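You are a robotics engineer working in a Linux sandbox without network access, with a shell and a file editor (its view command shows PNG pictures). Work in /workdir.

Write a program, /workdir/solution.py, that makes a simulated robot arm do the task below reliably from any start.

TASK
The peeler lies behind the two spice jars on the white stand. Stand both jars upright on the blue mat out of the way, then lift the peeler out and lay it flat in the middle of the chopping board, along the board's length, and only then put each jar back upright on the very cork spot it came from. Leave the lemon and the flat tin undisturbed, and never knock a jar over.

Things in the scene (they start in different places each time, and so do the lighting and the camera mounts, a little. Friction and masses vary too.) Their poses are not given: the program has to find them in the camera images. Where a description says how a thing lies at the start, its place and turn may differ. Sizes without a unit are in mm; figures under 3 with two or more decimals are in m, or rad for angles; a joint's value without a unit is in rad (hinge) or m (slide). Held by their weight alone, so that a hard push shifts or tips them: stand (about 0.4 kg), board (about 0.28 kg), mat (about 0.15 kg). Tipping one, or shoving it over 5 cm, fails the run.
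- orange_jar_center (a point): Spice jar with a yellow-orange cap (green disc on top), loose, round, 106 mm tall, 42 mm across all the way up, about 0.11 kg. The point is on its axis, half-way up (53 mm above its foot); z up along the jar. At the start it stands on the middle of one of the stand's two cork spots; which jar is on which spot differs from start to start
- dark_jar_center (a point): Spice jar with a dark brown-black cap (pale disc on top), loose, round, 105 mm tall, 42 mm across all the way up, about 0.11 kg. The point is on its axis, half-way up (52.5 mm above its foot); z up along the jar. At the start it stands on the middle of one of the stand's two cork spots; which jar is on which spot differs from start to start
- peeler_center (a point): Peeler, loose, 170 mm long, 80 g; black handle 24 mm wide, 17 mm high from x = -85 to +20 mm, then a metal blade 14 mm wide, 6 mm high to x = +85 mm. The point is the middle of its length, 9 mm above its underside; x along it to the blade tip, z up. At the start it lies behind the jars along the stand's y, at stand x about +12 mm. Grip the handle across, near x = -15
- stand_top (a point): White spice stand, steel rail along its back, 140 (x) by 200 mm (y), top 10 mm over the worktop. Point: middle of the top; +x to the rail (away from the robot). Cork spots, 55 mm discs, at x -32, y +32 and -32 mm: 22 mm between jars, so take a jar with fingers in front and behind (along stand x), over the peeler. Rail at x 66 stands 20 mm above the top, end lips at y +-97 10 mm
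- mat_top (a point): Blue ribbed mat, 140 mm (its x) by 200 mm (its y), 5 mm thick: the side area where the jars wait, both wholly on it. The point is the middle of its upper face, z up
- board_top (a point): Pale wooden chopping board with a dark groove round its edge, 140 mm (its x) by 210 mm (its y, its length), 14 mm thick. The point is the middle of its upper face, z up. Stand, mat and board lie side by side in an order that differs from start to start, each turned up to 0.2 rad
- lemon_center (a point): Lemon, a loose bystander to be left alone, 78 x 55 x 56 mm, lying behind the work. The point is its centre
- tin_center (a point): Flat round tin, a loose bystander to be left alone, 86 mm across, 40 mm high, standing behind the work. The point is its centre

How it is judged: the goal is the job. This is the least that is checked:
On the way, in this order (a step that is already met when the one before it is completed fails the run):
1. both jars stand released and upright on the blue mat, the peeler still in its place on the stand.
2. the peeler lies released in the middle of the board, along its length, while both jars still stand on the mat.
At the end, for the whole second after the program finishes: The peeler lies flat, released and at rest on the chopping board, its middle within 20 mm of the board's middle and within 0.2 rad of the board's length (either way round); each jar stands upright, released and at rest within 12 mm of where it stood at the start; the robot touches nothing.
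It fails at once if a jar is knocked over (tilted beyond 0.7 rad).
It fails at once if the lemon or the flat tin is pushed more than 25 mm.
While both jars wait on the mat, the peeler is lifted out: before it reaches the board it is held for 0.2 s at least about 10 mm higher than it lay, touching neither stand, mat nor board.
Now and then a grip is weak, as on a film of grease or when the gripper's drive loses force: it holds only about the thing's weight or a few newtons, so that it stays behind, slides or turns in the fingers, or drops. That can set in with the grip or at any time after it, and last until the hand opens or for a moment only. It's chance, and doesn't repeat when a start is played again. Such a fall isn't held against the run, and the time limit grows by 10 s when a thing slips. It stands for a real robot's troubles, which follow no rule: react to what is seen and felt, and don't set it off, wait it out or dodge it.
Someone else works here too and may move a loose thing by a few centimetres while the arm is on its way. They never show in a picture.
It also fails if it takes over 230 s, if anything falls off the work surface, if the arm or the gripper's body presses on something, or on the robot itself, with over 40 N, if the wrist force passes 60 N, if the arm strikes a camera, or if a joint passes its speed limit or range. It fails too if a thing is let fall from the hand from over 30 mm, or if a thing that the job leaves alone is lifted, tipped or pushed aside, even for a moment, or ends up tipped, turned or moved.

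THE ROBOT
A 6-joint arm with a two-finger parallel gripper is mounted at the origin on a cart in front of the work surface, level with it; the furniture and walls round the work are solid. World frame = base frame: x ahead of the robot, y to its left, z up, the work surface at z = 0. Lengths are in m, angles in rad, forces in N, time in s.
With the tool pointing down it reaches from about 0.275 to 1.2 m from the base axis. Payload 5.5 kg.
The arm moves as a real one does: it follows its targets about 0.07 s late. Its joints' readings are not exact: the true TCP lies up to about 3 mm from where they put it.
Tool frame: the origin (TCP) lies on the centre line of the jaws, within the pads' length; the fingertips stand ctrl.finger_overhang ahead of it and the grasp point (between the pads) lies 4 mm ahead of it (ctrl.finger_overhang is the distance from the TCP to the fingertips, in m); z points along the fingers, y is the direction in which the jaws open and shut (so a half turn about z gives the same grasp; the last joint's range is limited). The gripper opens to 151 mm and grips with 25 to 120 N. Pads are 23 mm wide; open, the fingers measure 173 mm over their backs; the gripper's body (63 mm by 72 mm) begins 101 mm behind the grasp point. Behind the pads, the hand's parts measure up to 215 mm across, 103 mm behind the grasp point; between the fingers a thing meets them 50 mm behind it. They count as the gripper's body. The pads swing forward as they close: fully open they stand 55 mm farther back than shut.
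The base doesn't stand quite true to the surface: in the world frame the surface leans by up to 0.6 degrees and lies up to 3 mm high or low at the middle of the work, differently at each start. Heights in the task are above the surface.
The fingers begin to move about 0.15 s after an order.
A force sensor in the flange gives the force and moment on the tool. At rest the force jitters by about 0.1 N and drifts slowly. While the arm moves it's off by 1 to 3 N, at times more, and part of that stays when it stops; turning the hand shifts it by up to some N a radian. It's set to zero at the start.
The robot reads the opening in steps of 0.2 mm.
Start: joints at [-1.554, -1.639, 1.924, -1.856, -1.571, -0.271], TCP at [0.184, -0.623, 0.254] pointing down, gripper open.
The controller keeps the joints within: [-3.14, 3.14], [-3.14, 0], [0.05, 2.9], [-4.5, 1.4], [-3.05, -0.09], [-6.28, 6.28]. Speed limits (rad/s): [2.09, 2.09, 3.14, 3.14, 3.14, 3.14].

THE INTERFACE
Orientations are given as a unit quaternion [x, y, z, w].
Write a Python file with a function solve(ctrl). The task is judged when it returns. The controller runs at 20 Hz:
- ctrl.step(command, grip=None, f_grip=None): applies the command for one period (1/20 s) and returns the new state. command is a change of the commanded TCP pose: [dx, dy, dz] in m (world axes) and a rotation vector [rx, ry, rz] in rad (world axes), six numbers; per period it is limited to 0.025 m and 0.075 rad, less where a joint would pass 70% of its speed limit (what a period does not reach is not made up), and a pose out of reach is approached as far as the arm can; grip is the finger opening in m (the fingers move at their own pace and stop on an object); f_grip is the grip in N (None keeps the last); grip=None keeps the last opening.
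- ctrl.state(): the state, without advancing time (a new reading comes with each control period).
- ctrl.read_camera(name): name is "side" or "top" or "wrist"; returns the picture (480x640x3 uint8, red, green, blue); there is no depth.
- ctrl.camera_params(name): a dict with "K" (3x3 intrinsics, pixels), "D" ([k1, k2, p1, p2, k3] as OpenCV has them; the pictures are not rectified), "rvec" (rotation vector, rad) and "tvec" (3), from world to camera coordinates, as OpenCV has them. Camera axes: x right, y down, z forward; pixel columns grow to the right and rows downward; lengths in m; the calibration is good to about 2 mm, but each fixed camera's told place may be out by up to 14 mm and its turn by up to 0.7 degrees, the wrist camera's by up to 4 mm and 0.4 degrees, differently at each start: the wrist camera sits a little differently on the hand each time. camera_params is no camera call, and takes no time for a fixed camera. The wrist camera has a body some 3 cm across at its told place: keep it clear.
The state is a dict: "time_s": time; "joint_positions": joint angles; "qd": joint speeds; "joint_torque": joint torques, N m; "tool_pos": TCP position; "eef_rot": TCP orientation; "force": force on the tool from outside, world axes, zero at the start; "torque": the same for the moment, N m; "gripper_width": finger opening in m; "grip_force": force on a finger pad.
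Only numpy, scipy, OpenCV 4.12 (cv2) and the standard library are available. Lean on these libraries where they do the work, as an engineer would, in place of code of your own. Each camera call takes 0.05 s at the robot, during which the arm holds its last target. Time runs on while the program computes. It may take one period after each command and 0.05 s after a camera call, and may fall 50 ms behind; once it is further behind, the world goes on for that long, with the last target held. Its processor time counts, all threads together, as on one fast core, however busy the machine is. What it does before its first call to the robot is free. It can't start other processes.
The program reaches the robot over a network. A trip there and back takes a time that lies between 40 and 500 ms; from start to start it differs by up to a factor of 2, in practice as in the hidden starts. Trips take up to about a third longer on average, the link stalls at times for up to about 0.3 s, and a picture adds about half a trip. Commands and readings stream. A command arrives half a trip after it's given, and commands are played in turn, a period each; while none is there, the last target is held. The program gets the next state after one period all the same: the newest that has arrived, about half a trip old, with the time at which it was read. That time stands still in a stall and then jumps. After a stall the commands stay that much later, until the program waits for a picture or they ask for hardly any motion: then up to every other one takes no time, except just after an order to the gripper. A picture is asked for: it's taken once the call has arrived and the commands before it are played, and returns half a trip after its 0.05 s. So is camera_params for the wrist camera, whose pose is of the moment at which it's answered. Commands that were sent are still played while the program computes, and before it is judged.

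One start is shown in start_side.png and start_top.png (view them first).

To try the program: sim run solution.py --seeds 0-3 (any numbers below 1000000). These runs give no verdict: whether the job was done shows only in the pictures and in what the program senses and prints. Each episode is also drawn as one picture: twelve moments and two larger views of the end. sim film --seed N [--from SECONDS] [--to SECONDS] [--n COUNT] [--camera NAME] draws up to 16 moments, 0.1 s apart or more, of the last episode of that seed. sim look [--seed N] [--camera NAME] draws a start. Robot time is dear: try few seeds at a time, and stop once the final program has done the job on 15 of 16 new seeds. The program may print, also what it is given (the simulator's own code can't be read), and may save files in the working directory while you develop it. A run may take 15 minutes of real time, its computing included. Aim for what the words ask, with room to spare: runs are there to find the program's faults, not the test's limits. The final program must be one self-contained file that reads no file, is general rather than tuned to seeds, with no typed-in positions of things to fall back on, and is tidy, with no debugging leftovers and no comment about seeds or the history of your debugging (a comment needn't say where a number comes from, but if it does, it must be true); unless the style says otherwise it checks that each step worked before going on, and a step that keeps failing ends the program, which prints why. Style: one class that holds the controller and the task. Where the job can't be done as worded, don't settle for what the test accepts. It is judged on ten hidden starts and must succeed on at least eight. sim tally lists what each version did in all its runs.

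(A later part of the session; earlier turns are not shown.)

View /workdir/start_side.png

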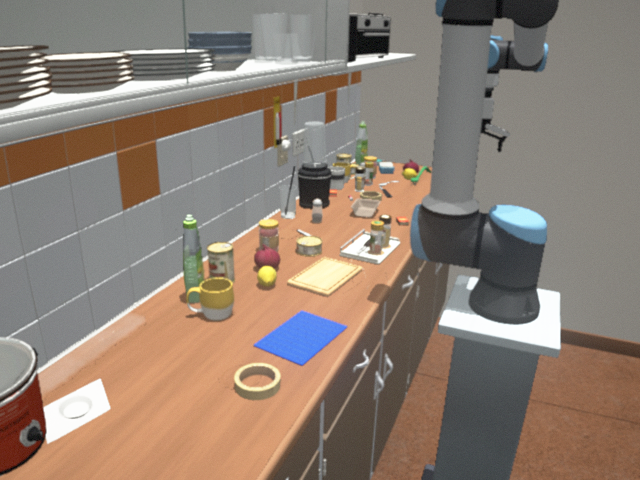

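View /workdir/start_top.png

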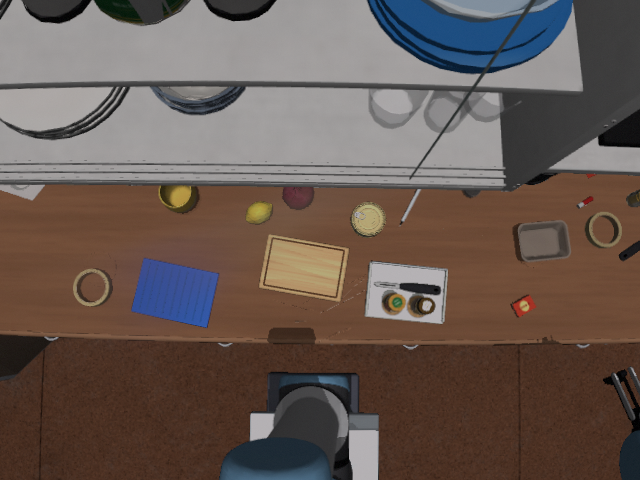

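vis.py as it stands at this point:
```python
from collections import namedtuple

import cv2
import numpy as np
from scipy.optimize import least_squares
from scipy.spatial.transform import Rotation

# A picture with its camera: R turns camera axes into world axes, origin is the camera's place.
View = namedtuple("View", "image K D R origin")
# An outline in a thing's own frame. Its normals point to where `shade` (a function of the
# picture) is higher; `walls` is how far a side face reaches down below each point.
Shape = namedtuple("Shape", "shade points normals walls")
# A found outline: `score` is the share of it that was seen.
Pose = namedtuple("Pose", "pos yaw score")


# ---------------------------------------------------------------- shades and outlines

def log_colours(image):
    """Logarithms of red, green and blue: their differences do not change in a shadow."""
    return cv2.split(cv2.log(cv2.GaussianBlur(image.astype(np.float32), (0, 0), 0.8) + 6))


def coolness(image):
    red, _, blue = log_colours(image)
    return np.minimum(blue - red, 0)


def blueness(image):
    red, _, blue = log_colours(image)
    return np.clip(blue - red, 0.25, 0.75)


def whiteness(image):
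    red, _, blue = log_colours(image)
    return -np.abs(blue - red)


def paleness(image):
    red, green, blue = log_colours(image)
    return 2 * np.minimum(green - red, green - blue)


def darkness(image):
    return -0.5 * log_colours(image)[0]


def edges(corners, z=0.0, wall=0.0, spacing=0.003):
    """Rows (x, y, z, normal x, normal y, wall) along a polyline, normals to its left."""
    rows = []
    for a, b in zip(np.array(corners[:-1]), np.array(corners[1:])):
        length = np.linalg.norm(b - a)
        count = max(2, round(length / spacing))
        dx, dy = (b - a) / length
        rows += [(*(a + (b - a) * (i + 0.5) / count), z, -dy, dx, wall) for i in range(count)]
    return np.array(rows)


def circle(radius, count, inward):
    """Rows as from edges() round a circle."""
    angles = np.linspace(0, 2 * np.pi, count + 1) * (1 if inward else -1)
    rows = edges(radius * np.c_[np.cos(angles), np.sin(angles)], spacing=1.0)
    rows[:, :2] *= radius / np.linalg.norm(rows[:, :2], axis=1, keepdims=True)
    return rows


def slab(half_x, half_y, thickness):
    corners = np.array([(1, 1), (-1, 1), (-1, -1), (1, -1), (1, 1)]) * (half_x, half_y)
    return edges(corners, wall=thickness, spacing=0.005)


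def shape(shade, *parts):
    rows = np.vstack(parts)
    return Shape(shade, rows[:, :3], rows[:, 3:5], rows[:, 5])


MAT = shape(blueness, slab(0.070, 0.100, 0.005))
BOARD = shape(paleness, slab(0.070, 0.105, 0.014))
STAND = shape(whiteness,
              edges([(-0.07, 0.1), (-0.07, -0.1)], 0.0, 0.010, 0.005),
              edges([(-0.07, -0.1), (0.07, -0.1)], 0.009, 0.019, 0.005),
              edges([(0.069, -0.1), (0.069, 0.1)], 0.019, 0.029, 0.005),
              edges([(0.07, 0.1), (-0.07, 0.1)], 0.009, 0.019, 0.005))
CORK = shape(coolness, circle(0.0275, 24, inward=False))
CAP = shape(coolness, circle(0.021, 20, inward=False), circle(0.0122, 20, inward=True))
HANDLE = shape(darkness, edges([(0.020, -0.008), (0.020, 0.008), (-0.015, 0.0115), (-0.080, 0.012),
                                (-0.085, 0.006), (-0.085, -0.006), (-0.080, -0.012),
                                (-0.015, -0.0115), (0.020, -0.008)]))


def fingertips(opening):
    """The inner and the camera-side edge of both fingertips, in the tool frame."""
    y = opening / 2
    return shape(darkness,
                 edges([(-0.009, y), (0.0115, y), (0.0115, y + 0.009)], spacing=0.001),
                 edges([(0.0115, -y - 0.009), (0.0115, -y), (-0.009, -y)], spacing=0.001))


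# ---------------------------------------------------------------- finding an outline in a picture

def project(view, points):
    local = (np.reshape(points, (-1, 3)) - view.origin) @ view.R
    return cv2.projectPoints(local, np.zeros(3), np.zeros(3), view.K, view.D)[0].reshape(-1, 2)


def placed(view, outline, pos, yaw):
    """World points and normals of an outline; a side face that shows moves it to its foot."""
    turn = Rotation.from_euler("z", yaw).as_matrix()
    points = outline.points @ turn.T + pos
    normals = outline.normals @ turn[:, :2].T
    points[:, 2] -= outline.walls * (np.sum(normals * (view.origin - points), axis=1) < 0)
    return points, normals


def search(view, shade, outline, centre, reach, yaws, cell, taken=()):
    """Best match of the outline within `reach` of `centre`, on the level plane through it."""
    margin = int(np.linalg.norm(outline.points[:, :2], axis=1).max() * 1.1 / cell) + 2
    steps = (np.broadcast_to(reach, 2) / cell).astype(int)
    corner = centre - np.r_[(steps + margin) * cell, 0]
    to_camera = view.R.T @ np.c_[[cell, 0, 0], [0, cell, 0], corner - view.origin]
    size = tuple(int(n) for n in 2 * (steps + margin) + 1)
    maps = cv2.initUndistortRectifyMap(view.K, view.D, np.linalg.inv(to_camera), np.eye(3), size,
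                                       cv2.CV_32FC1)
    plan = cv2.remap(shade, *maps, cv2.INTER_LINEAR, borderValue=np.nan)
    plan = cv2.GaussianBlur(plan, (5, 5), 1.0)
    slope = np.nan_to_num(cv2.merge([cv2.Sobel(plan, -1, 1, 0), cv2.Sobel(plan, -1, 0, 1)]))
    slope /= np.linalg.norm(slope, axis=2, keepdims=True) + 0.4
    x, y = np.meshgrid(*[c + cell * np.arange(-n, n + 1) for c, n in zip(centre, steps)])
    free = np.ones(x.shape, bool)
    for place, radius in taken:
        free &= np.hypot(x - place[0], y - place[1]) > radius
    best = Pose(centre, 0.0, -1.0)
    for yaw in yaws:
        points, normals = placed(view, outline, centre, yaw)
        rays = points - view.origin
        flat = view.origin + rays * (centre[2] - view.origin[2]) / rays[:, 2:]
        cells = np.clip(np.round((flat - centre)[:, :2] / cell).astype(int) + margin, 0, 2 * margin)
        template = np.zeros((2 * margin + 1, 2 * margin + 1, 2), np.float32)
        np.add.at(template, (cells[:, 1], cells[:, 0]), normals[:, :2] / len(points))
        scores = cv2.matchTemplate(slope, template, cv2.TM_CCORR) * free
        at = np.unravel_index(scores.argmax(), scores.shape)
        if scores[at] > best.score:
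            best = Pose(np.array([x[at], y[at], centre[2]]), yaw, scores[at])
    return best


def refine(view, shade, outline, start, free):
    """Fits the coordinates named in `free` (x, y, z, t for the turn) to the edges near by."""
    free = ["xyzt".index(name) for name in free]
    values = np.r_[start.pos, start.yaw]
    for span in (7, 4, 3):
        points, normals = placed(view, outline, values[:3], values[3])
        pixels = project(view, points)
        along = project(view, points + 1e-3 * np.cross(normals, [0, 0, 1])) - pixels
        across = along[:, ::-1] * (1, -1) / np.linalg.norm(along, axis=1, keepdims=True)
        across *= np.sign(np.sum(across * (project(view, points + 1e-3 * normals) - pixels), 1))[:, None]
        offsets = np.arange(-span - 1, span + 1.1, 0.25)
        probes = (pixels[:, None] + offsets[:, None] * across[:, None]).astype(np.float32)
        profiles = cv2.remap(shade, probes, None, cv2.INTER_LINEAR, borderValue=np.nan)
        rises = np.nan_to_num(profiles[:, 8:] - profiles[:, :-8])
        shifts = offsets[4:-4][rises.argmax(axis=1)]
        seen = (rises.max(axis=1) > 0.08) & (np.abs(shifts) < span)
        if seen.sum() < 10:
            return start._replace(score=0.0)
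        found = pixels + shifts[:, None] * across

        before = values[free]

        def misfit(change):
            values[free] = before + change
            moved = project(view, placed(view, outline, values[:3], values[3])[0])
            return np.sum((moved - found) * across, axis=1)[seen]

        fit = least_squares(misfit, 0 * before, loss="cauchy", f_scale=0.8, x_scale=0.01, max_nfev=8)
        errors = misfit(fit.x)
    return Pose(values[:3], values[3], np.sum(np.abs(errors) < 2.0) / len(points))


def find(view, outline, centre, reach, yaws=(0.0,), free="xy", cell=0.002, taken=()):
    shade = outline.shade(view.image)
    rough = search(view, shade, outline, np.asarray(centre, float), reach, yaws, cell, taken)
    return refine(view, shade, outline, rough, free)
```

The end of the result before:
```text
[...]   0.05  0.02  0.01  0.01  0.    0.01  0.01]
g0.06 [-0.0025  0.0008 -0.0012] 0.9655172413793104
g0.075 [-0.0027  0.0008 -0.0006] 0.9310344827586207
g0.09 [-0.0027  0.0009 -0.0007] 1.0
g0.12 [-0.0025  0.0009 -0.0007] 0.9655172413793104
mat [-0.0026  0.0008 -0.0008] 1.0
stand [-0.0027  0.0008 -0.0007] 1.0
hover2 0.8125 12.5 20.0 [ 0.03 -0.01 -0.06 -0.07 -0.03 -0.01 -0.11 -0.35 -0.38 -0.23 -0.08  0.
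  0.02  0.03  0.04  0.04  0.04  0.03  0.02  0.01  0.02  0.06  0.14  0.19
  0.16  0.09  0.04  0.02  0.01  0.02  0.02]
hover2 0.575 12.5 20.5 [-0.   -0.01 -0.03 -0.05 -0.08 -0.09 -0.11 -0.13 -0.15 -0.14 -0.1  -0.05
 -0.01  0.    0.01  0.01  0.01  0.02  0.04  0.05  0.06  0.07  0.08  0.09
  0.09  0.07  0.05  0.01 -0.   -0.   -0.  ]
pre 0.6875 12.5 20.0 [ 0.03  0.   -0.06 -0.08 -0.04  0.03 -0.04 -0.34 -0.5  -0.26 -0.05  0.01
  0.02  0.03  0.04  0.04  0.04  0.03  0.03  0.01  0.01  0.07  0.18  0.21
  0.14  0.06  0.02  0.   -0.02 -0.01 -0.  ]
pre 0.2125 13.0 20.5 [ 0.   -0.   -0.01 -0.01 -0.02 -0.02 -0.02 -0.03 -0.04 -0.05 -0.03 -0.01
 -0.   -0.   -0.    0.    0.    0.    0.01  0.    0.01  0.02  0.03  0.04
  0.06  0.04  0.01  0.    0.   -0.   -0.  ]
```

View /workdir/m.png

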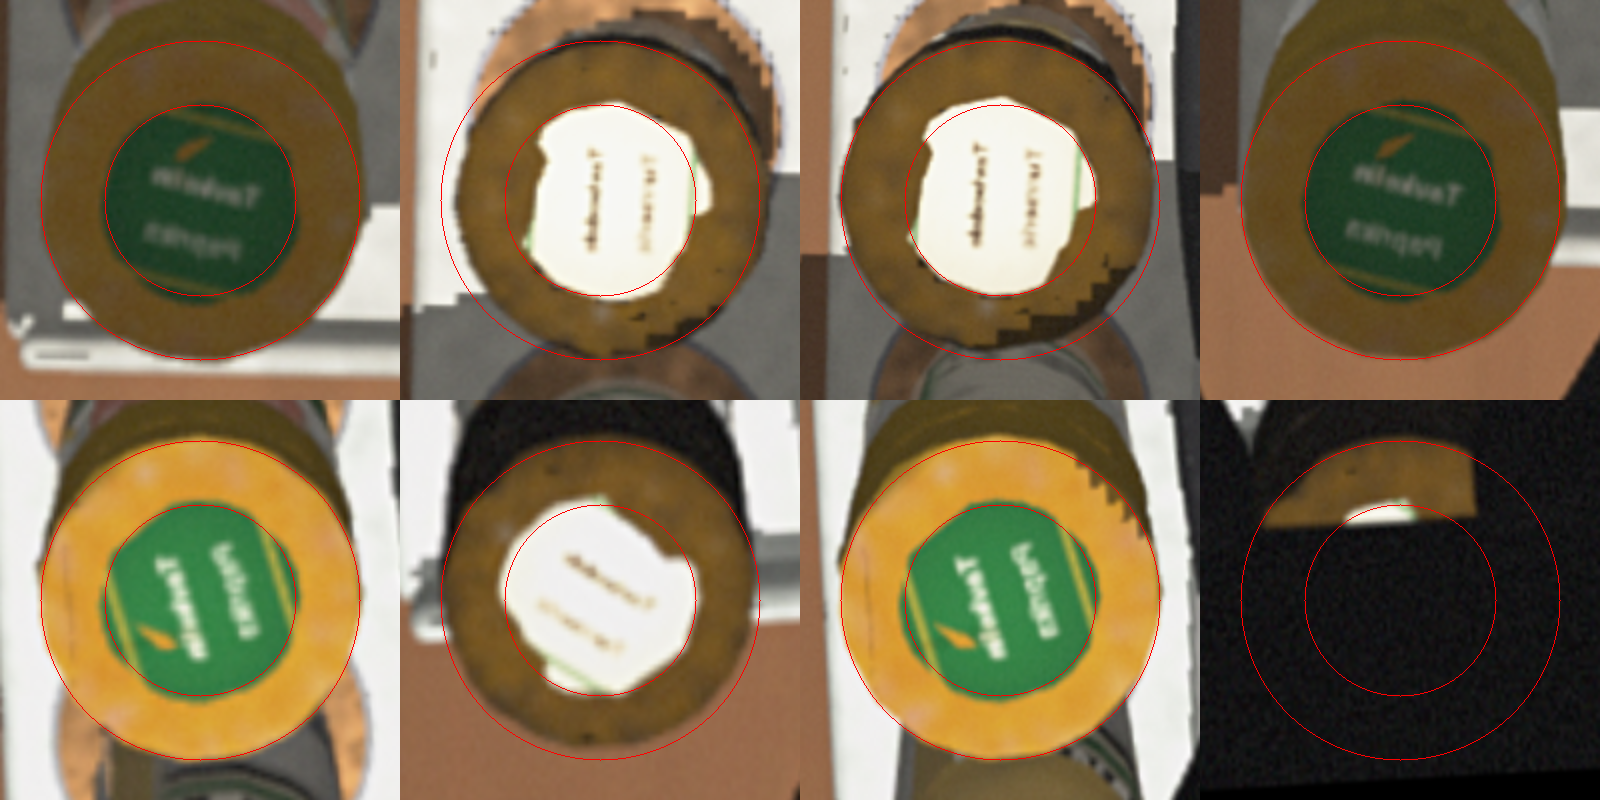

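```bash
cd /workdir; python3 - <<'E'
v=open('vis.py').read()
find_part=v[v.index('# ---------------------------------------------------------------- finding'):]
head='''"""Park two spice jars on the mat, lay the peeler on the board, and put the jars back.

The top camera finds stand, mat and board roughly. Everything finer is measured with the wrist
camera, by fitting known outlines to colour edges, and is measured again just before it is used.
Things are carried low, jars with the jaws along the way, so that a jar which slips stays upright
between the pads. Lengths are in m, angles in rad.
"""
from collections import deque, namedtuple

import cv2
import numpy as np
from scipy.optimize import least_squares
from scipy.spatial.transform import Rotation

# A picture with its camera: R turns camera axes into world axes, origin is the camera's place.
View = namedtuple("View", "image K D R origin")
# An outline in a thing's own frame. Its normals point to where `shade` (a function of the
# picture) is higher; `walls` is how far a side face reaches down below each point.
Shape = namedtuple("Shape", "shade points normals walls")
# A found outline: `score` is the share of it that was seen.
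Pose = namedtuple("Pose", "pos yaw score")

# The things
HALF_SIZE = {"mat": (0.070, 0.100), "stand": (0.070, 0.100), "board": (0.070, 0.105)}
THICKNESS = {"mat": 0.005, "stand": 0.010, "board": 0.014}
CORKS = np.array([(-0.032, -0.032), (-0.032, 0.032)])
RAIL_X, RAIL_HEIGHT = 0.063, 0.020      # inner face; height over the stand's top
LIP_Y, LIP_HEIGHT = 0.094, 0.010
JAR_HEIGHT = {"orange": 0.106, "dark": 0.105}
JAR_RADIUS = 0.021
PEELER_HALF_SIZE, PEELER_HEIGHT = (0.085, 0.012), 0.017
PEELER_STAND_X = 0.012
PEELER_GRIP_X = -0.015
HANDLE_EDGE_HEIGHT = 0.010              # where the rounded handle is widest

# The hand. At heading 0 it points down, its jaws open along x and its camera is on the -y side.
POINTING_DOWN = Rotation.from_matrix([[0, -1, 0], [-1, 0, 0], [0, 0, -1]])
FINGER_LINK = 0.0793                    # radius of the arc on which the pads swing
FINGERTIP_BIAS = 0.0011                 # the tips' outline fits this much behind their true place
GRIP_FORCE = 25.0
SURVEY_OPENING, JAR_OPENING = 0.090, 0.066
JAR_GRIP_HEIGHT = 0.072                 # TCP over the foot: above the centre of mass
JAR_ROOM = 0.095                        # this far from a jar the hand may take any heading

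# The kitchen. The wall cabinet hangs over the back of the work, about level with the wrist.
WORK_CENTRE, WORK_REACH = (0.50, 0.0), (0.13, 0.55)
LANE_X = (0.365, 0.505)                 # clear of the worktop's edge and of the things behind
WRIST_MAX_X, WRIST_FREE_Z, WRIST_HEIGHT = 0.50, 0.12, 0.38

# Motion; heights are over the worktop
PERIOD = 0.05
FREE_SPEED, NEAR_SPEED, CARRY_SPEED, CREEP_SPEED, TURN_SPEED = 0.30, 0.10, 0.12, 0.04, 1.25
SURVEY_HEIGHT, HOVER_HEIGHT = 0.19, 0.165
JAR_CARRY_HEIGHT, PEELER_CARRY_HEIGHT = 0.026, 0.036
CONTACT_FORCE = 2.5                     # N
DRAG_MOMENT = 0.13                      # N m
ATTEMPTS = 5


# ---------------------------------------------------------------- shades and outlines

def smooth(image):
    return cv2.GaussianBlur(image.astype(np.float32), (0, 0), 0.8)


def log_colours(image):
    """Logarithms of red, green and blue: their differences hardly change in a shadow."""
    return cv2.split(cv2.log(smooth(image) + 6))


def coolness(image):
    red, _, blue = log_colours(image)
    return np.minimum(blue - red, 0)


def blueness(image):
    red, _, blue = log_colours(image)
    return np.clip(blue - red, 0.25, 0.75)


def whiteness(image):
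    red, _, blue = log_colours(image)
    return -np.abs(blue - red)


def paleness(image):
    red, green, blue = log_colours(image)
    return 2 * np.minimum(green - red, green - blue)


def darkness(image):
    return -0.5 * np.maximum.reduce(log_colours(image))


def linear_darkness(image):
    return -smooth(image.max(axis=2)) / 100


def greenness(view, points):
    """Log ratio of green to red where the world points show in the picture."""
    red, green, _ = log_colours(view.image)
    pixels = project(view, points)[None].astype(np.float32)
    return cv2.remap(green - red, pixels, None, cv2.INTER_LINEAR).ravel()


def edges(corners, z=0.0, wall=0.0, spacing=0.005):
    """Rows (x, y, z, normal x, normal y, wall) along a polyline, normals to its left."""
    rows = []
    for a, b in zip(np.array(corners[:-1]), np.array(corners[1:])):
        length = np.linalg.norm(b - a)
        count = max(2, round(length / spacing))
        dx, dy = (b - a) / length
        rows += [(*(a + (b - a) * (i + 0.5) / count), z, -dy, dx, wall) for i in range(count)]
    return np.array(rows)


def circle(radius, outward):
    """Rows as from edges() round a circle."""
    angles = np.linspace(0, 2 * np.pi, 40, endpoint=False)
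    radial, zero = np.c_[np.cos(angles), np.sin(angles)], np.zeros_like(angles)
    return np.c_[radius * radial, zero, radial if outward else -radial, zero]


def slab(name, inset):
    """Rows as from edges() round the mat or the board, whose colour ends `inset` inside its size."""
    corners = np.array([(1, 1), (-1, 1), (-1, -1), (1, -1), (1, 1)])
    return edges(corners * np.subtract(HALF_SIZE[name], inset), wall=THICKNESS[name])


def shape(shade, *parts):
    rows = np.vstack(parts)
    return Shape(shade, rows[:, :3], rows[:, 3:5], rows[:, 5])


BASES = {
    "mat": shape(blueness, slab("mat", 0.0008)),
    "stand": shape(whiteness,
                   edges([(-0.070, 0.1), (-0.070, -0.1)], 0.0, 0.010),
                   edges([(-0.070, -0.1), (0.070, -0.1)], 0.009, 0.019),
                   edges([(0.069, -0.1), (0.069, 0.1)], 0.019, 0.029),
                   edges([(0.070, 0.1), (-0.070, 0.1)], 0.009, 0.019)),
    "board": shape(paleness, slab("board", 0.0010)),
}
CAPS = {
    "orange": shape(coolness, circle(0.0201, outward=True), circle(0.0123, outward=False)),
    "dark": shape(coolness, circle(0.0193, outward=True), circle(0.0122, outward=False)),
}
DISC = np.vstack([circle(radius, True)[:, :3] for radius in (0.004, 0.008)])
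HANDLE = shape(darkness, edges([(0.020, -0.008), (0.020, 0.008), (-0.015, 0.0115), (-0.080, 0.012),
                                (-0.085, 0.006), (-0.085, -0.006), (-0.080, -0.012),
                                (-0.015, -0.0115), (0.020, -0.008)], spacing=0.003))


def fingertips(opening):
    """The inner and the camera-side edge of both fingertips, in the tool frame."""
    y = opening / 2
    return shape(linear_darkness,
                 edges([(-0.009, y), (0.0115, y), (0.0115, y + 0.009)], spacing=0.001),
                 edges([(0.0115, -y - 0.009), (0.0115, -y), (-0.009, -y)], spacing=0.001))


'''
tail='''

# ---------------------------------------------------------------- plane geometry

def turned(xy, yaw):
    cos, sin = np.cos(yaw), np.sin(yaw)
    return np.asarray(xy) @ np.array([[cos, sin], [-sin, cos]])


def gap(a, b):
    """Horizontal distance."""
    return np.linalg.norm(np.asarray(a)[..., :2] - np.asarray(b)[..., :2], axis=-1)


def jaws_along(direction):
    """Of the two headings that open the jaws along `direction`, the one facing the cabinet more."""
    return (np.arctan2(direction[1], direction[0]) + 0.75 * np.pi) % np.pi - 0.75 * np.pi


def jaws_across(direction):
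    return jaws_along((-direction[1], direction[0]))


class PeelerJob:
    """The controller, what is known of the scene, and the steps of the task."""

    def __init__(self, ctrl):
        self.ctrl = ctrl
        self.state = ctrl.state()
        self.recent = deque([self.state], maxlen=5)
        self.rest = self.state              # the state at the last picture
        self.pos = np.array(self.state["tool_pos"])             # commanded pose
        self.rot = Rotation.from_quat(self.state["eef_rot"])
        self.heading = (self.rot * POINTING_DOWN.inv()).as_rotvec()[2]
        wrist = self.camera("wrist", None)
        self.mount = wrist._replace(R=self.rot.inv().as_matrix() @ wrist.R,
                                    origin=self.rot.inv().apply(wrist.origin - self.pos))
        self.bases = {}                     # name: Pose of the middle of its top
        self.jars = {}                      # name: place of its foot
        self.homes = {}                     # name: its cork spot, in the stand's frame
        self.peeler = None                  # Pose of the middle of its underside
        self.hold = np.zeros(3)             # held thing's underside from the TCP, at heading 0

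    # ------------------------------------------------------------ the task

    def run(self):
        self.survey()
        # The jar nearer the mat goes first and farthest, so that no jar has to pass the other.
        side = np.sign(self.bases["mat"].pos[1] - self.bases["stand"].pos[1])
        first, second = sorted(self.jars, key=lambda jar: -side * self.homes[jar][1])
        row = np.clip(WRIST_MAX_X - 0.01 - self.bases["mat"].pos[0], -0.03, 0.03)
        self.bring_jar(first, "mat", (row, 0.055 * side), tolerance=0.012)
        self.bring_jar(second, "mat", (row, -0.055 * side), tolerance=0.012)
        self.bring_peeler()
        for jar in (second, first):
            self.bring_jar(jar, "stand", self.homes[jar], tolerance=0.006)

    def survey(self):
        """Finds the three bases, which jar has which cork, and the wrist camera's true place."""
        top = self.camera("top", self.ctrl.read_camera("top"))
        for name, outline in BASES.items():
            taken = [(base.pos, 0.15) for base in self.bases.values()]
            self.bases[name] = find(top, outline, (*WORK_CENTRE, THICKNESS[name]), WORK_REACH,
                                    np.arange(-0.72, 0.73, 0.06), "xyt", 0.004, taken)
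            if self.bases[name].score < 0.5:
                raise RuntimeError(f"the top camera does not show the {name}")
        caps = [self.spot("stand", cork) + (0, 0, JAR_HEIGHT["orange"]) for cork in CORKS]
        orange = np.argmax([np.median(greenness(top, cap + DISC)) for cap in caps])
        self.homes = {"orange": CORKS[orange], "dark": CORKS[1 - orange]}

        views, errors = {}, []
        for name in sorted(self.bases, key=lambda name: self.bases[name].pos[1]):
            x, y, _ = self.bases[name].pos
            self.move((x - 0.01, y + 0.015, SURVEY_HEIGHT), 0.0, grip=SURVEY_OPENING)
            views[name] = self.look()
            errors += self.mount_error(views[name])
        if not errors:
            raise RuntimeError("the wrist camera does not show the fingertips")
        error = np.median(errors, axis=0)
        self.mount = self.mount._replace(origin=self.mount.origin - error)
        for name, view in views.items():
            views[name] = view._replace(origin=view.origin - view.R @ self.mount.R.T @ error)
            self.refit(name, views[name], free="xyzt")

        self.jars = {jar: self.spot("stand", home) for jar, home in self.homes.items()}
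        self.peeler = Pose(self.spot("stand", (PEELER_STAND_X, 0)),
                           self.bases["stand"].yaw + np.pi / 2, 0.0)
        self.see_peeler(views["stand"], reach=0.05, swing=np.pi)
        for jar in self.jars:
            self.see_jar(jar, views["stand"], reach=0.05)

    def bring_jar(self, jar, base, local, tolerance):
        """Works until the jar is seen standing free at the spot `local` of the base."""
        self.rise()
        heading = self.jar_heading(jar, self.spot(base, local))
        for attempt in range(ATTEMPTS + 1):
            view = self.hover_over_jar(jar, heading)
            if gap(self.pos, self.bases[base].pos) < 0.12:
                self.refit(base, view)
            if gap(self.jars[jar], self.spot(base, local)) < tolerance:
                return
            if attempt == ATTEMPTS:
                raise RuntimeError(f"the {jar} jar could not be brought to the {base}")
            if self.grip_jar(jar, self.spot(base, local)):
                if self.carry_jar(jar, base, local):
                    self.lower_onto(self.spot(base, local)[2])
                else:
                    print(f"The {jar} jar slipped: setting it down to grip it again.")
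                    self.set_jar_down_near_by(jar)
                self.jars[jar] = self.held_place()
            self.open_hand(JAR_OPENING)
            self.rise()
            heading = self.heading

    def bring_peeler(self):
        """Works until the peeler is seen lying free along the middle of the board."""
        for attempt in range(ATTEMPTS + 1):
            view = self.hover_over_peeler()
            if gap(self.pos, self.bases["board"].pos) < 0.12:
                self.refit("board", view)
            board = self.bases["board"]
            if gap(self.peeler.pos, board.pos) < 0.010 and abs(np.cos(self.peeler.yaw - board.yaw)) < 0.1:
                return
            if attempt == ATTEMPTS:
                raise RuntimeError("the peeler could not be laid on the board")
            if self.grip_peeler():
                if self.carry_peeler():
                    self.lower_onto(self.bases["board"].pos[2])
                else:
                    print("The peeler slipped: looking for it again.")
                place = self.held_place()
                self.peeler = Pose(np.r_[place[:2], self.ground(place)], self.heading + np.pi / 2, 0.0)
            self.open_hand(0.044)

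    # ------------------------------------------------------------ jars

    def other_jar(self, jar):
        return next(place for name, place in self.jars.items() if name != jar)

    def jar_heading(self, jar, goal):
        """Heading for gripping: clear of the other jar if that is close, else along the way."""
        other = self.other_jar(jar)
        if gap(self.jars[jar], other) < JAR_ROOM:
            return jaws_across(self.jars[jar] - other)
        return jaws_along(goal - self.jars[jar])

    def hover_over_jar(self, jar, heading):
        for height, reach in ((HOVER_HEIGHT, 0.05), (HOVER_HEIGHT + 0.03, 0.08), (HOVER_HEIGHT + 0.09, 0.14)):
            self.move(self.over(self.jars[jar], height), heading, grip=JAR_OPENING)
            view = self.look()
            if self.see_jar(jar, view, reach):
                return view
        raise RuntimeError(f"the {jar} jar is not to be seen standing upright")

    def grip_jar(self, jar, goal):
        """Closes the hand round the jar that it hovers over; False if it has no proper grip."""
        heading = self.jar_heading(jar, goal)
        if gap(self.pos, self.jars[jar]) > 0.006 or abs(heading - self.heading) > 0.2:
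            self.hover_over_jar(jar, heading)
        self.move(self.over(self.jars[jar], HOVER_HEIGHT), heading)
        self.move(self.jars[jar] + (0, 0, JAR_GRIP_HEIGHT), speed=NEAR_SPEED)
        if not self.see_jar(jar, self.look(), reach=0.012):
            return False
        if gap(self.pos, self.jars[jar]) > 0.0015:
            self.move(self.jars[jar] + (0, 0, JAR_GRIP_HEIGHT), speed=CREEP_SPEED, ramp=0.2)
        self.note_hold(self.jars[jar])
        return self.close_hand(2 * JAR_RADIUS)

    def carry_jar(self, jar, base, local):
        """Lifts the jar and takes it over its spot; False if it slips on the way."""
        foot = max(self.table(self.pos) + JAR_CARRY_HEIGHT, self.jars[jar][2] + 0.012)
        self.move(np.r_[self.pos[:2], foot - self.hold[2]], speed=NEAR_SPEED)
        for _ in range(4 * ATTEMPTS):
            view = self.look()
            if not self.jar_sits_in_hand(jar, view):
                return False
            if gap(self.pos, self.bases[base].pos) < 0.14:
                self.refit(base, view)
            goal = self.spot(base, local)
            if gap(self.held_place(), goal) < 0.002:
                return True
            legs, height = self.plan_jar_route(jar, goal)
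            for point, heading, speed in legs:
                start = self.over(self.pos, height - self.hold[2])
                end = self.over(point - turned(self.hold[:2], heading), height - self.hold[2])
                if not (self.carry(start, heading, NEAR_SPEED, ramp=0.3)
                        and self.carry(end, heading, speed, ramp=0.8 * speed / CARRY_SPEED)):
                    break
        raise RuntimeError(f"the {jar} jar keeps catching on something on the way to the {base}")

    def plan_jar_route(self, jar, goal):
        """Legs (end, heading, speed) to go before the next look, and the height for the foot.

        Beside the other jar the hand cannot turn, so there it creeps with the jaws across.
        """
        start, goal, other = self.held_place()[:2], goal[:2], self.other_jar(jar)[:2]
        first, last = (other + (end - other) * max(1, JAR_ROOM / gap(end, other)) for end in (start, goal))
        if gap(start, goal) < 0.015 or gap(start, last) < 0.015:
            heading = jaws_across(goal - other) if gap(goal, other) < JAR_ROOM else self.heading
            legs = [(goal, heading, CREEP_SPEED)]
        else:
            legs = [(first, self.heading, CREEP_SPEED)] if gap(start, first) > 0.003 else []
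            corners = self.corners_between(first, last, other)
            for a, b in zip(corners, corners[1:]):
                legs.append((b, jaws_along(b - a), CARRY_SPEED))
        points = [start] + [leg[0] for leg in legs]
        path = np.vstack([np.linspace(a, b, 60) for a, b in zip(points, points[1:])])
        highest = self.relief(path, JAR_RADIUS + 0.004, with_peeler=True).max()
        return legs, max(JAR_CARRY_HEIGHT, highest + 0.006)

    def corners_between(self, first, last, other):
        """The straight way, or one with a bend if that keeps off other jar, peeler and rail."""
        low, high = sorted((first[1], last[1]))
        grid = np.meshgrid(np.arange(*LANE_X, 0.01), np.arange(low - 0.09, high + 0.1, 0.03))
        bends = np.vstack([(first + last) / 2, np.stack(grid, axis=-1).reshape(-1, 2)])
        paths = np.vstack([np.linspace(first, bends, 40), np.linspace(bends, last, 40)])
        crowding = np.maximum(0, JAR_ROOM - 0.005 - gap(paths, other).min(axis=0))
        blocked = self.relief(paths, JAR_RADIUS + 0.006, with_peeler=True) > JAR_CARRY_HEIGHT - 0.004
        cost = gap(first, bends) + gap(bends, last) + 100 * crowding + 0.4 * blocked.any(axis=0)
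        cost[1:] += 0.1
        best = cost.argmin()
        if crowding[best] > 0.01:
            raise RuntimeError("there is no way past the other jar")
        return [first, bends[best], last] if best else [first, last]

    def jar_sits_in_hand(self, jar, view):
        """Seen from the slanting camera, a jar that slides or turns shifts across the jaws."""
        expected = self.held_place() + (0, 0, JAR_HEIGHT[jar])
        cap = self.find_cap(jar, view, expected, 0.008)
        return (cap is not None and self.grip_is_firm(2 * JAR_RADIUS)
                and abs(turned((cap.pos - expected)[:2], -self.heading)[1]) < 0.002)

    def measure_slide(self, jar, view):
        """Updates how low the jar hangs in the hand, from its cap's size; False if unseen."""
        level = self.pos[2] - JAR_GRIP_HEIGHT + JAR_HEIGHT[jar]
        caps = [self.find_cap(jar, view, np.r_[self.pos[:2], level - slide], 0.02, free="xyz")
                for slide in np.arange(0, 0.045, 0.008)]
        cap = max(filter(None, caps), key=lambda cap: cap.score, default=None)
        if cap is not None:
            self.note_hold(cap.pos - (0, 0, JAR_HEIGHT[jar]))
        return cap is not None

    def set_jar_down_near_by(self, jar):
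        """Stands a slipping jar on the nearest flat place along the jaws, which keep it upright."""
        seen = self.measure_slide(jar, self.look())
        foot, other = self.held_place(), self.other_jar(jar)
        for shift in sorted(np.arange(-0.06, 0.061, 0.004), key=abs):
            path = np.linspace(foot[:2], foot[:2] + turned((shift, 0), self.heading), 15)
            flat = self.relief(path[-1], JAR_RADIUS + 0.002, with_peeler=True) == self.relief(path[-1], -0.008)
            clear = self.table(foot) + self.relief(path, 0.015, with_peeler=True).max() < foot[2] + 0.004
            if flat and clear and gap(path[-1], other) >= min(JAR_ROOM, gap(foot, other)) - 0.001:
                if abs(shift) > 0.002:
                    self.move(self.pos + np.r_[path[-1] - path[0], 0], speed=CREEP_SPEED)
                    seen = self.measure_slide(jar, self.look())
                break
        self.lower_onto(self.ground(self.held_place()), doubt=0.005 if seen else 0.03)

    # ------------------------------------------------------------ the peeler

    def peeler_grip(self):
        """Place and heading for gripping the handle, with the camera over its butt."""
        place = self.peeler.pos[:2] + turned((PEELER_GRIP_X, 0), self.peeler.yaw)
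        return place, (self.peeler.yaw + np.pi / 2) % (2 * np.pi) - np.pi

    def hover_over_peeler(self):
        self.rise()
        for height, reach, swing in ((HOVER_HEIGHT, 0.05, 0.5), (HOVER_HEIGHT + 0.06, 0.14, np.pi)):
            place, heading = self.peeler_grip()
            self.move(self.over(place, height), heading, grip=JAR_OPENING)
            view = self.look()
            if self.see_peeler(view, reach, swing):
                return view
        raise RuntimeError("the peeler is not to be seen")

    def grip_peeler(self):
        """Closes the hand on the handle that it hovers over; False if it has no proper grip."""
        place, heading = self.peeler_grip()
        if min(gap(place, jar) for jar in self.jars.values()) < 0.05:
            raise RuntimeError("the peeler lies too close to a jar to be gripped")
        self.move(self.over(place, HOVER_HEIGHT), heading, grip=0.044)
        self.move(self.over(place, 0.065), speed=1.5 * NEAR_SPEED)
        if not self.see_peeler(self.look(), reach=0.03, swing=0.3):
            return False
        place, heading = self.peeler_grip()

        def floor(opening):
            """The highest surface under the fingers, on their way from this opening inward."""
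            tips = [(side * x, y) for side in (-1, 1) for x in (0.012, opening / 2 + 0.011)
                    for y in (-0.012, 0.012)]
            return self.table(place) + self.relief(place + turned(tips, heading), 0.002).max()

        opening = min((0.044, 0.032), key=floor)
        width = 2 * PEELER_HALF_SIZE[1]
        self.move(np.r_[place, self.pos[2]], heading, speed=NEAR_SPEED, ramp=0.2, grip=opening)
        self.move(np.r_[place, floor(opening) + 0.003 + self.tip_reach(width)], speed=CREEP_SPEED)
        self.note_hold(self.peeler.pos)
        return self.close_hand(width)

    def carry_peeler(self):
        """Lifts the peeler and takes it over the board, in front of the jars; False if it is lost."""
        self.move(self.over(self.pos, PEELER_CARRY_HEIGHT - self.hold[2]), speed=CREEP_SPEED)
        for _ in range(4 * ATTEMPTS):
            view = self.look()
            if not self.peeler_sits_in_hand(view):
                return False
            if gap(self.pos, self.bases["board"].pos) < 0.12:
                self.refit("board", view)
            board = self.bases["board"]
            lengthwise = np.pi * round(self.heading / np.pi)
            heading = lengthwise + board.yaw
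            if gap(self.held_place(), board.pos) < 0.003 and abs(heading - self.heading) < 0.03:
                return True
            start, goal = self.pos[:2], board.pos[:2] - turned(self.hold[:2], heading)
            legs = [(goal, heading)]
            low, high = sorted((start[1], goal[1]))
            passed = [x for x, y, _ in self.jars.values() if low - 0.02 < y < high + 0.02]
            if passed or (high - low > 0.12 and max(start[0], goal[0]) > LANE_X[1]):
                lane = max(LANE_X[0], min(start[0], goal[0], LANE_X[1], *(x - JAR_ROOM for x in passed)))
                legs = [((lane, start[1]), lengthwise), ((lane, goal[1]), lengthwise)] + legs
            for point, heading in legs:
                end = self.over(point, PEELER_CARRY_HEIGHT - self.hold[2])
                if not self.carry(end, heading, CARRY_SPEED, ramp=0.8):
                    break
        raise RuntimeError("the peeler keeps catching on something on the way to the board")

    def peeler_sits_in_hand(self, view):
        """Whether the handle is still gripped; follows it if it has shifted between the pads."""
        if not self.grip_is_firm(2 * PEELER_HALF_SIZE[1]):
            if self.state["gripper_width"] > 0.012:
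                self.lower_onto(self.ground(self.pos, PEELER_HALF_SIZE[0]), doubt=0.005)
            return False
        handle = find(view, HANDLE, self.held_place() + (0, 0, HANDLE_EDGE_HEIGHT), 0.02,
                      [self.heading + np.pi / 2], cell=0.001)
        if handle.score > 0.4:
            self.note_hold(handle.pos - (0, 0, HANDLE_EDGE_HEIGHT))
        return True

    # ------------------------------------------------------------ seeing

    def camera(self, name, image):
        params = self.ctrl.camera_params(name)
        to_world = Rotation.from_rotvec(np.ravel(params["rvec"])).inv()
        return View(image, np.array(params["K"]), np.array(params["D"]), to_world.as_matrix(),
                    -to_world.apply(np.ravel(params["tvec"])))

    def look(self):
        """A wrist picture taken at rest."""
        for _ in range(3):
            self.wait(4)
            image = self.ctrl.read_camera("wrist")
            self.rest = self.state = self.ctrl.state()
            if np.linalg.norm(self.state["tool_pos"] - self.pos) < 0.001:
                break
        else:
            self.pos = np.array(self.state["tool_pos"])
        self.recent.extend([self.state] * self.recent.maxlen)
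        hand = Rotation.from_quat(self.state["eef_rot"])
        return self.mount._replace(image=image, R=hand.as_matrix() @ self.mount.R,
                                   origin=self.state["tool_pos"] + hand.apply(self.mount.origin))

    def mount_error(self, view):
        """How far the fingertips show from where they are, as a list that is empty if unseen."""
        opening = self.state["gripper_width"]
        known = np.array([0, 0, self.tip_reach(opening) - FINGERTIP_BIAS])
        tips = find(self.mount._replace(image=view.image), fingertips(opening), known, 0.008,
                    free="xyzt", cell=0.0005)
        return [tips.pos - known] if tips.score > 0.8 else []

    def refit(self, name, view, free="xyt"):
        base = self.bases[name]
        found = find(view, BASES[name], base.pos, 0.07, base.yaw + np.arange(-0.32, 0.33, 0.04), free)
        if found.score > 0.3:
            self.bases[name] = found
        elif "z" in free:
            raise RuntimeError(f"the wrist camera does not show the {name}")

    def find_cap(self, jar, view, centre, reach, free="xy"):
        """The Pose of this jar's cap, told from the other one by its disc, or None."""
        taken = []
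        for _ in range(2):
            cap = find(view, CAPS[jar], centre, reach, free=free, cell=0.001, taken=taken)
            green = np.median(greenness(view, cap.pos + DISC)) > 0.15
            if cap.score > 0.45 and green == (jar == "orange"):
                return cap
            taken.append((cap.pos, 0.015))
        return None

    def see_jar(self, jar, view, reach):
        """Updates where the jar stands; False if it is not seen."""
        foot = self.jars[jar]
        for within in (reach, 0.008):
            cap = self.find_cap(jar, view, np.r_[foot[:2], self.ground(foot) + JAR_HEIGHT[jar]], within)
            if cap is None:
                return False
            foot = cap.pos
        self.jars[jar] = np.r_[foot[:2], self.ground(foot)]
        return True

    def see_peeler(self, view, reach, swing):
        """Updates where the peeler lies; False if it is not seen."""
        pose = self.peeler
        for within, turns in ((reach, np.arange(-swing, swing, 0.08)), (0.01, [0.0])):
            centre = np.r_[pose.pos[:2], self.ground(pose.pos, 0.01) + HANDLE_EDGE_HEIGHT]
            pose = find(view, HANDLE, centre, within, pose.yaw + np.array(turns), "xyt")
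            if pose.score < 0.6:
                return False
        self.peeler = pose._replace(pos=pose.pos - (0, 0, HANDLE_EDGE_HEIGHT))
        return True

    # ------------------------------------------------------------ the lie of the land

    def spot(self, base, local):
        pose = self.bases[base]
        return pose.pos + np.r_[turned(local, pose.yaw), 0]

    def table(self, place):
        """The worktop's z, interpolated between the three bases."""
        levels = sorted((base.pos[1], base.pos[2] - THICKNESS[name]) for name, base in self.bases.items())
        return np.interp(place[1], *zip(*levels))

    def over(self, place, height):
        return np.r_[place[0], place[1], self.table(place) + height]

    def relief(self, points, margin, with_peeler=False):
        """Height over the worktop of the highest low thing within `margin` of each point."""
        points = np.asarray(points)[..., :2]

        def local(pose):
            return np.moveaxis(turned(points - pose.pos[:2], -pose.yaw), -1, 0)

        def inside(pose, half_size):
            x, y = np.abs(local(pose))
            return (x < half_size[0] + margin) & (y < half_size[1] + margin)

        layers = [inside(base, HALF_SIZE[name]) * THICKNESS[name] for name, base in self.bases.items()]
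        stand = self.bases["stand"]
        x, y = local(stand)
        rim = np.maximum((x > RAIL_X - margin) * RAIL_HEIGHT, (np.abs(y) > LIP_Y - margin) * LIP_HEIGHT)
        layers.append(inside(stand, HALF_SIZE["stand"]) * (THICKNESS["stand"] + rim))
        if with_peeler:
            top = self.peeler.pos[2] - self.table(self.peeler.pos) + PEELER_HEIGHT
            layers.append(inside(self.peeler, PEELER_HALF_SIZE) * top)
        return np.max(layers, axis=0)

    def ground(self, place, margin=0.0):
        """The z at which a thing would rest here."""
        return self.table(place) + self.relief(place, margin)

    # ------------------------------------------------------------ the hand

    def tip_reach(self, opening):
        """How far the fingertips stand ahead of the TCP at this opening."""
        return self.ctrl.finger_overhang - FINGER_LINK + np.sqrt(FINGER_LINK ** 2 - opening ** 2 / 4)

    def note_hold(self, place):
        offset = place - self.pos
        self.hold = np.r_[turned(offset[:2], -self.heading), offset[2]]

    def held_place(self):
        return self.pos + np.r_[turned(self.hold[:2], self.heading), self.hold[2]]

    def grip_is_firm(self, width):
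        return abs(self.state["gripper_width"] - width) < 0.006 and self.state["grip_force"] > GRIP_FORCE / 2

    def close_hand(self, width):
        """Closes gently on a thing of this width; False if no firm grip comes of it."""
        for opening in np.arange(width + 0.006, width - 0.005, -0.0015):
            self.step(grip=opening)
        self.step(grip=width - 0.018)
        firm = self.wait_until(lambda: self.grip_is_firm(width), 1.5)
        self.wait(2)
        return firm

    def open_hand(self, opening):
        self.step(grip=opening)
        if not self.wait_until(lambda: self.state["gripper_width"] > opening - 0.004, 4.0):
            raise RuntimeError("the hand does not open")

    def lower_onto(self, level, doubt=0.002):
        """Lowers the held thing to `doubt` above the level, then feels its way down."""
        free_force = self.rest["force"][2]

        def touches():
            return self.state["force"][2] - free_force > CONTACT_FORCE

        def arrived():
            return touches() or abs(self.state["tool_pos"][2] - self.pos[2]) < 0.0002

        contact = level - self.hold[2]
        if self.pos[2] > contact + doubt:
            self.move(np.r_[self.pos[:2], contact + doubt], speed=CREEP_SPEED)
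        self.wait_until(arrived, 1.5)
        while not touches() and self.pos[2] > contact - 0.004:
            self.step(self.pos - (0, 0, 0.001))
            self.wait_until(arrived, 1.5)

    # ------------------------------------------------------------ the arm

    def step(self, pos=None, heading=None, grip=None):
        """One period. High up and far out, the hand leans to keep the wrist off the cabinet."""
        command = np.zeros(6)
        if pos is not None:
            self.heading = self.heading if heading is None else heading
            allowed = WRIST_MAX_X + 1.5 * max(0.0, WRIST_FREE_Z - pos[2])
            lean = np.arcsin(max(0.0, pos[0] - allowed) / WRIST_HEIGHT)
            rot = Rotation.from_euler("zy", (self.heading, -lean)) * POINTING_DOWN
            command = np.r_[pos - self.pos, (rot * self.rot.inv()).as_rotvec()]
            self.pos, self.rot = pos, rot
        self.state = self.ctrl.step(command, grip, GRIP_FORCE)
        if self.state["time_s"] > self.recent[-1]["time_s"]:
            self.recent.append(self.state)

    def wait(self, periods):
        for _ in range(periods):
            self.step()

    def wait_until(self, condition, seconds):
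        for _ in range(round(seconds / PERIOD)):
            if condition():
                return True
            self.step()
        return condition()

    def move(self, pos, heading=None, speed=FREE_SPEED, ramp=0.35, grip=None, alarm=None):
        """A straight move that starts and stops smoothly; False if `alarm` cut it short."""
        start, way = self.pos, np.asarray(pos) - self.pos
        first, turn = self.heading, 0.0 if heading is None else heading - self.heading
        periods = max(np.linalg.norm(way) / speed, abs(turn) / TURN_SPEED) / PERIOD
        window = np.hanning(round(ramp / PERIOD) + 2)[1:-1] if periods > 0.1 else [1.0]
        pace = np.convolve(np.ones(int(periods) + 1), window)
        for share in np.cumsum(pace) / pace.sum():
            self.step(start + share * way, first + share * turn, grip)
            if alarm is not None and alarm():
                return False
        return True

    def carry(self, pos, heading, speed, ramp):
        """A move that stops if the grip changes or the held thing drags on something."""
        def alarm():
            moment = np.median([state["torque"][:2] for state in self.recent], axis=0)
            return (np.linalg.norm(moment - self.rest["torque"][:2]) > DRAG_MOMENT
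                    or abs(self.state["gripper_width"] - self.rest["gripper_width"]) > 0.002
                    or self.state["grip_force"] < GRIP_FORCE / 2)

        return self.move(pos, heading, speed, ramp, alarm=alarm)

    def rise(self):
        """Straight up until the fingertips clear the jars."""
        hover = self.over(self.pos, HOVER_HEIGHT)
        if self.pos[2] < hover[2] - 0.003:
            self.move(hover, speed=1.5 * NEAR_SPEED)


def solve(ctrl):
    try:
        PeelerJob(ctrl).run()
    except RuntimeError as reason:
        print(f"Stopped: {reason}.")
'''
open('solution.py','w').write(head+find_part.rstrip('\n')+'\n'+tail)
E
cat > devtail.py <<'E'

# ---- dev wrapper
import pickle,time as _t
np.set_printoptions(precision=4,suppress=True)
class Dev(PeelerJob):
    def __init__(s,c):
        s.L=[];s.V=[];s.E=[];s.tag='';super().__init__(c)
    def ev(s,*a): s.E.append(f"{s.state['time_s']:6.1f} "+' '.join(str(x) for x in a))
    def step(s,*a,**k):
        super().step(*a,**k);s.L.append((s.tag,s.pos.copy(),s.heading,s.state))
    def look(s):
        v=super().look();s.V.append((s.tag,v._asdict()|dict(image=cv2.imencode('.png',v.image,[16,1])[1] if 0 else v.image),s.state));return v
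def _wrap(n):
    f=getattr(PeelerJob,n)
    def g(s,*a,**k):
        old=s.tag
        if n not in('find_cap','refit','mount_error'): s.tag=n
        r=f(s,*a,**k);s.tag=old
        extra={'refit':lambda:s.bases[a[0]],'see_peeler':lambda:s.peeler,'see_jar':lambda:s.jars[a[0]],'lower_onto':lambda:('below expected mm',round((a[0]-s.hold[2]-s.pos[2])*1e3,1),'F',round(s.state['force'][2]-s.rest['force'][2],1)),
           'close_hand':lambda:(s.state['gripper_width'],s.state['grip_force']),'peeler_sits_in_hand':lambda:s.hold,'measure_slide':lambda:s.hold,'find_cap':lambda:None if r is None else (r.pos-a[2]),'carry':lambda:(s.pos,round(s.heading,2))}.get(n,lambda:'')()
        if n=='carry' and r: return r
        s.ev(f'v{len(s.V)-1}',n,[x for x in a if isinstance(x,str)],'' if isinstance(r,View) else r,extra);return r
    setattr(Dev,n,g)
for _n in 'survey bring_jar bring_peeler refit mount_error find_cap see_jar see_peeler lower_onto close_hand carry carry_jar carry_peeler plan_jar_route jar_sits_in_hand peeler_sits_in_hand measure_slide set_jar_down_near_by grip_jar grip_peeler'.split(): _wrap(_n)
def solve(ctrl):
    j=Dev(ctrl)
    try: j.run()
    except RuntimeError as e: print('Stopped',e)
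    finally:
        name=f"d/r_{abs(hash(j.bases['mat'].pos.tobytes()))%100000:05d}"
        open(name+'.txt','w').write('\n'.join(j.E).replace('np.float64','').replace('array',''));pickle.dump((j.V,j.L),open(name+'.pkl','wb'))
        print(name,'order',sorted(j.bases,key=lambda n:j.bases[n].pos[1]),'alarms',sum(' carry [' in e for e in j.E),'looks',len(j.V))
        print('jar err mm',[round(1e3*float(gap(j.jars[k],j.spot('stand',j.homes[k]))),1) for k in j.jars],'peeler',round(1e3*float(gap(j.peeler.pos,j.bases['board'].pos)),1),round(float(np.cos(j.peeler.yaw-j.bases['board'].yaw)),3))
E
cat solution.py devtail.py > dev.py; sim run dev.py --seeds 1; cat d/r_*.txt
```

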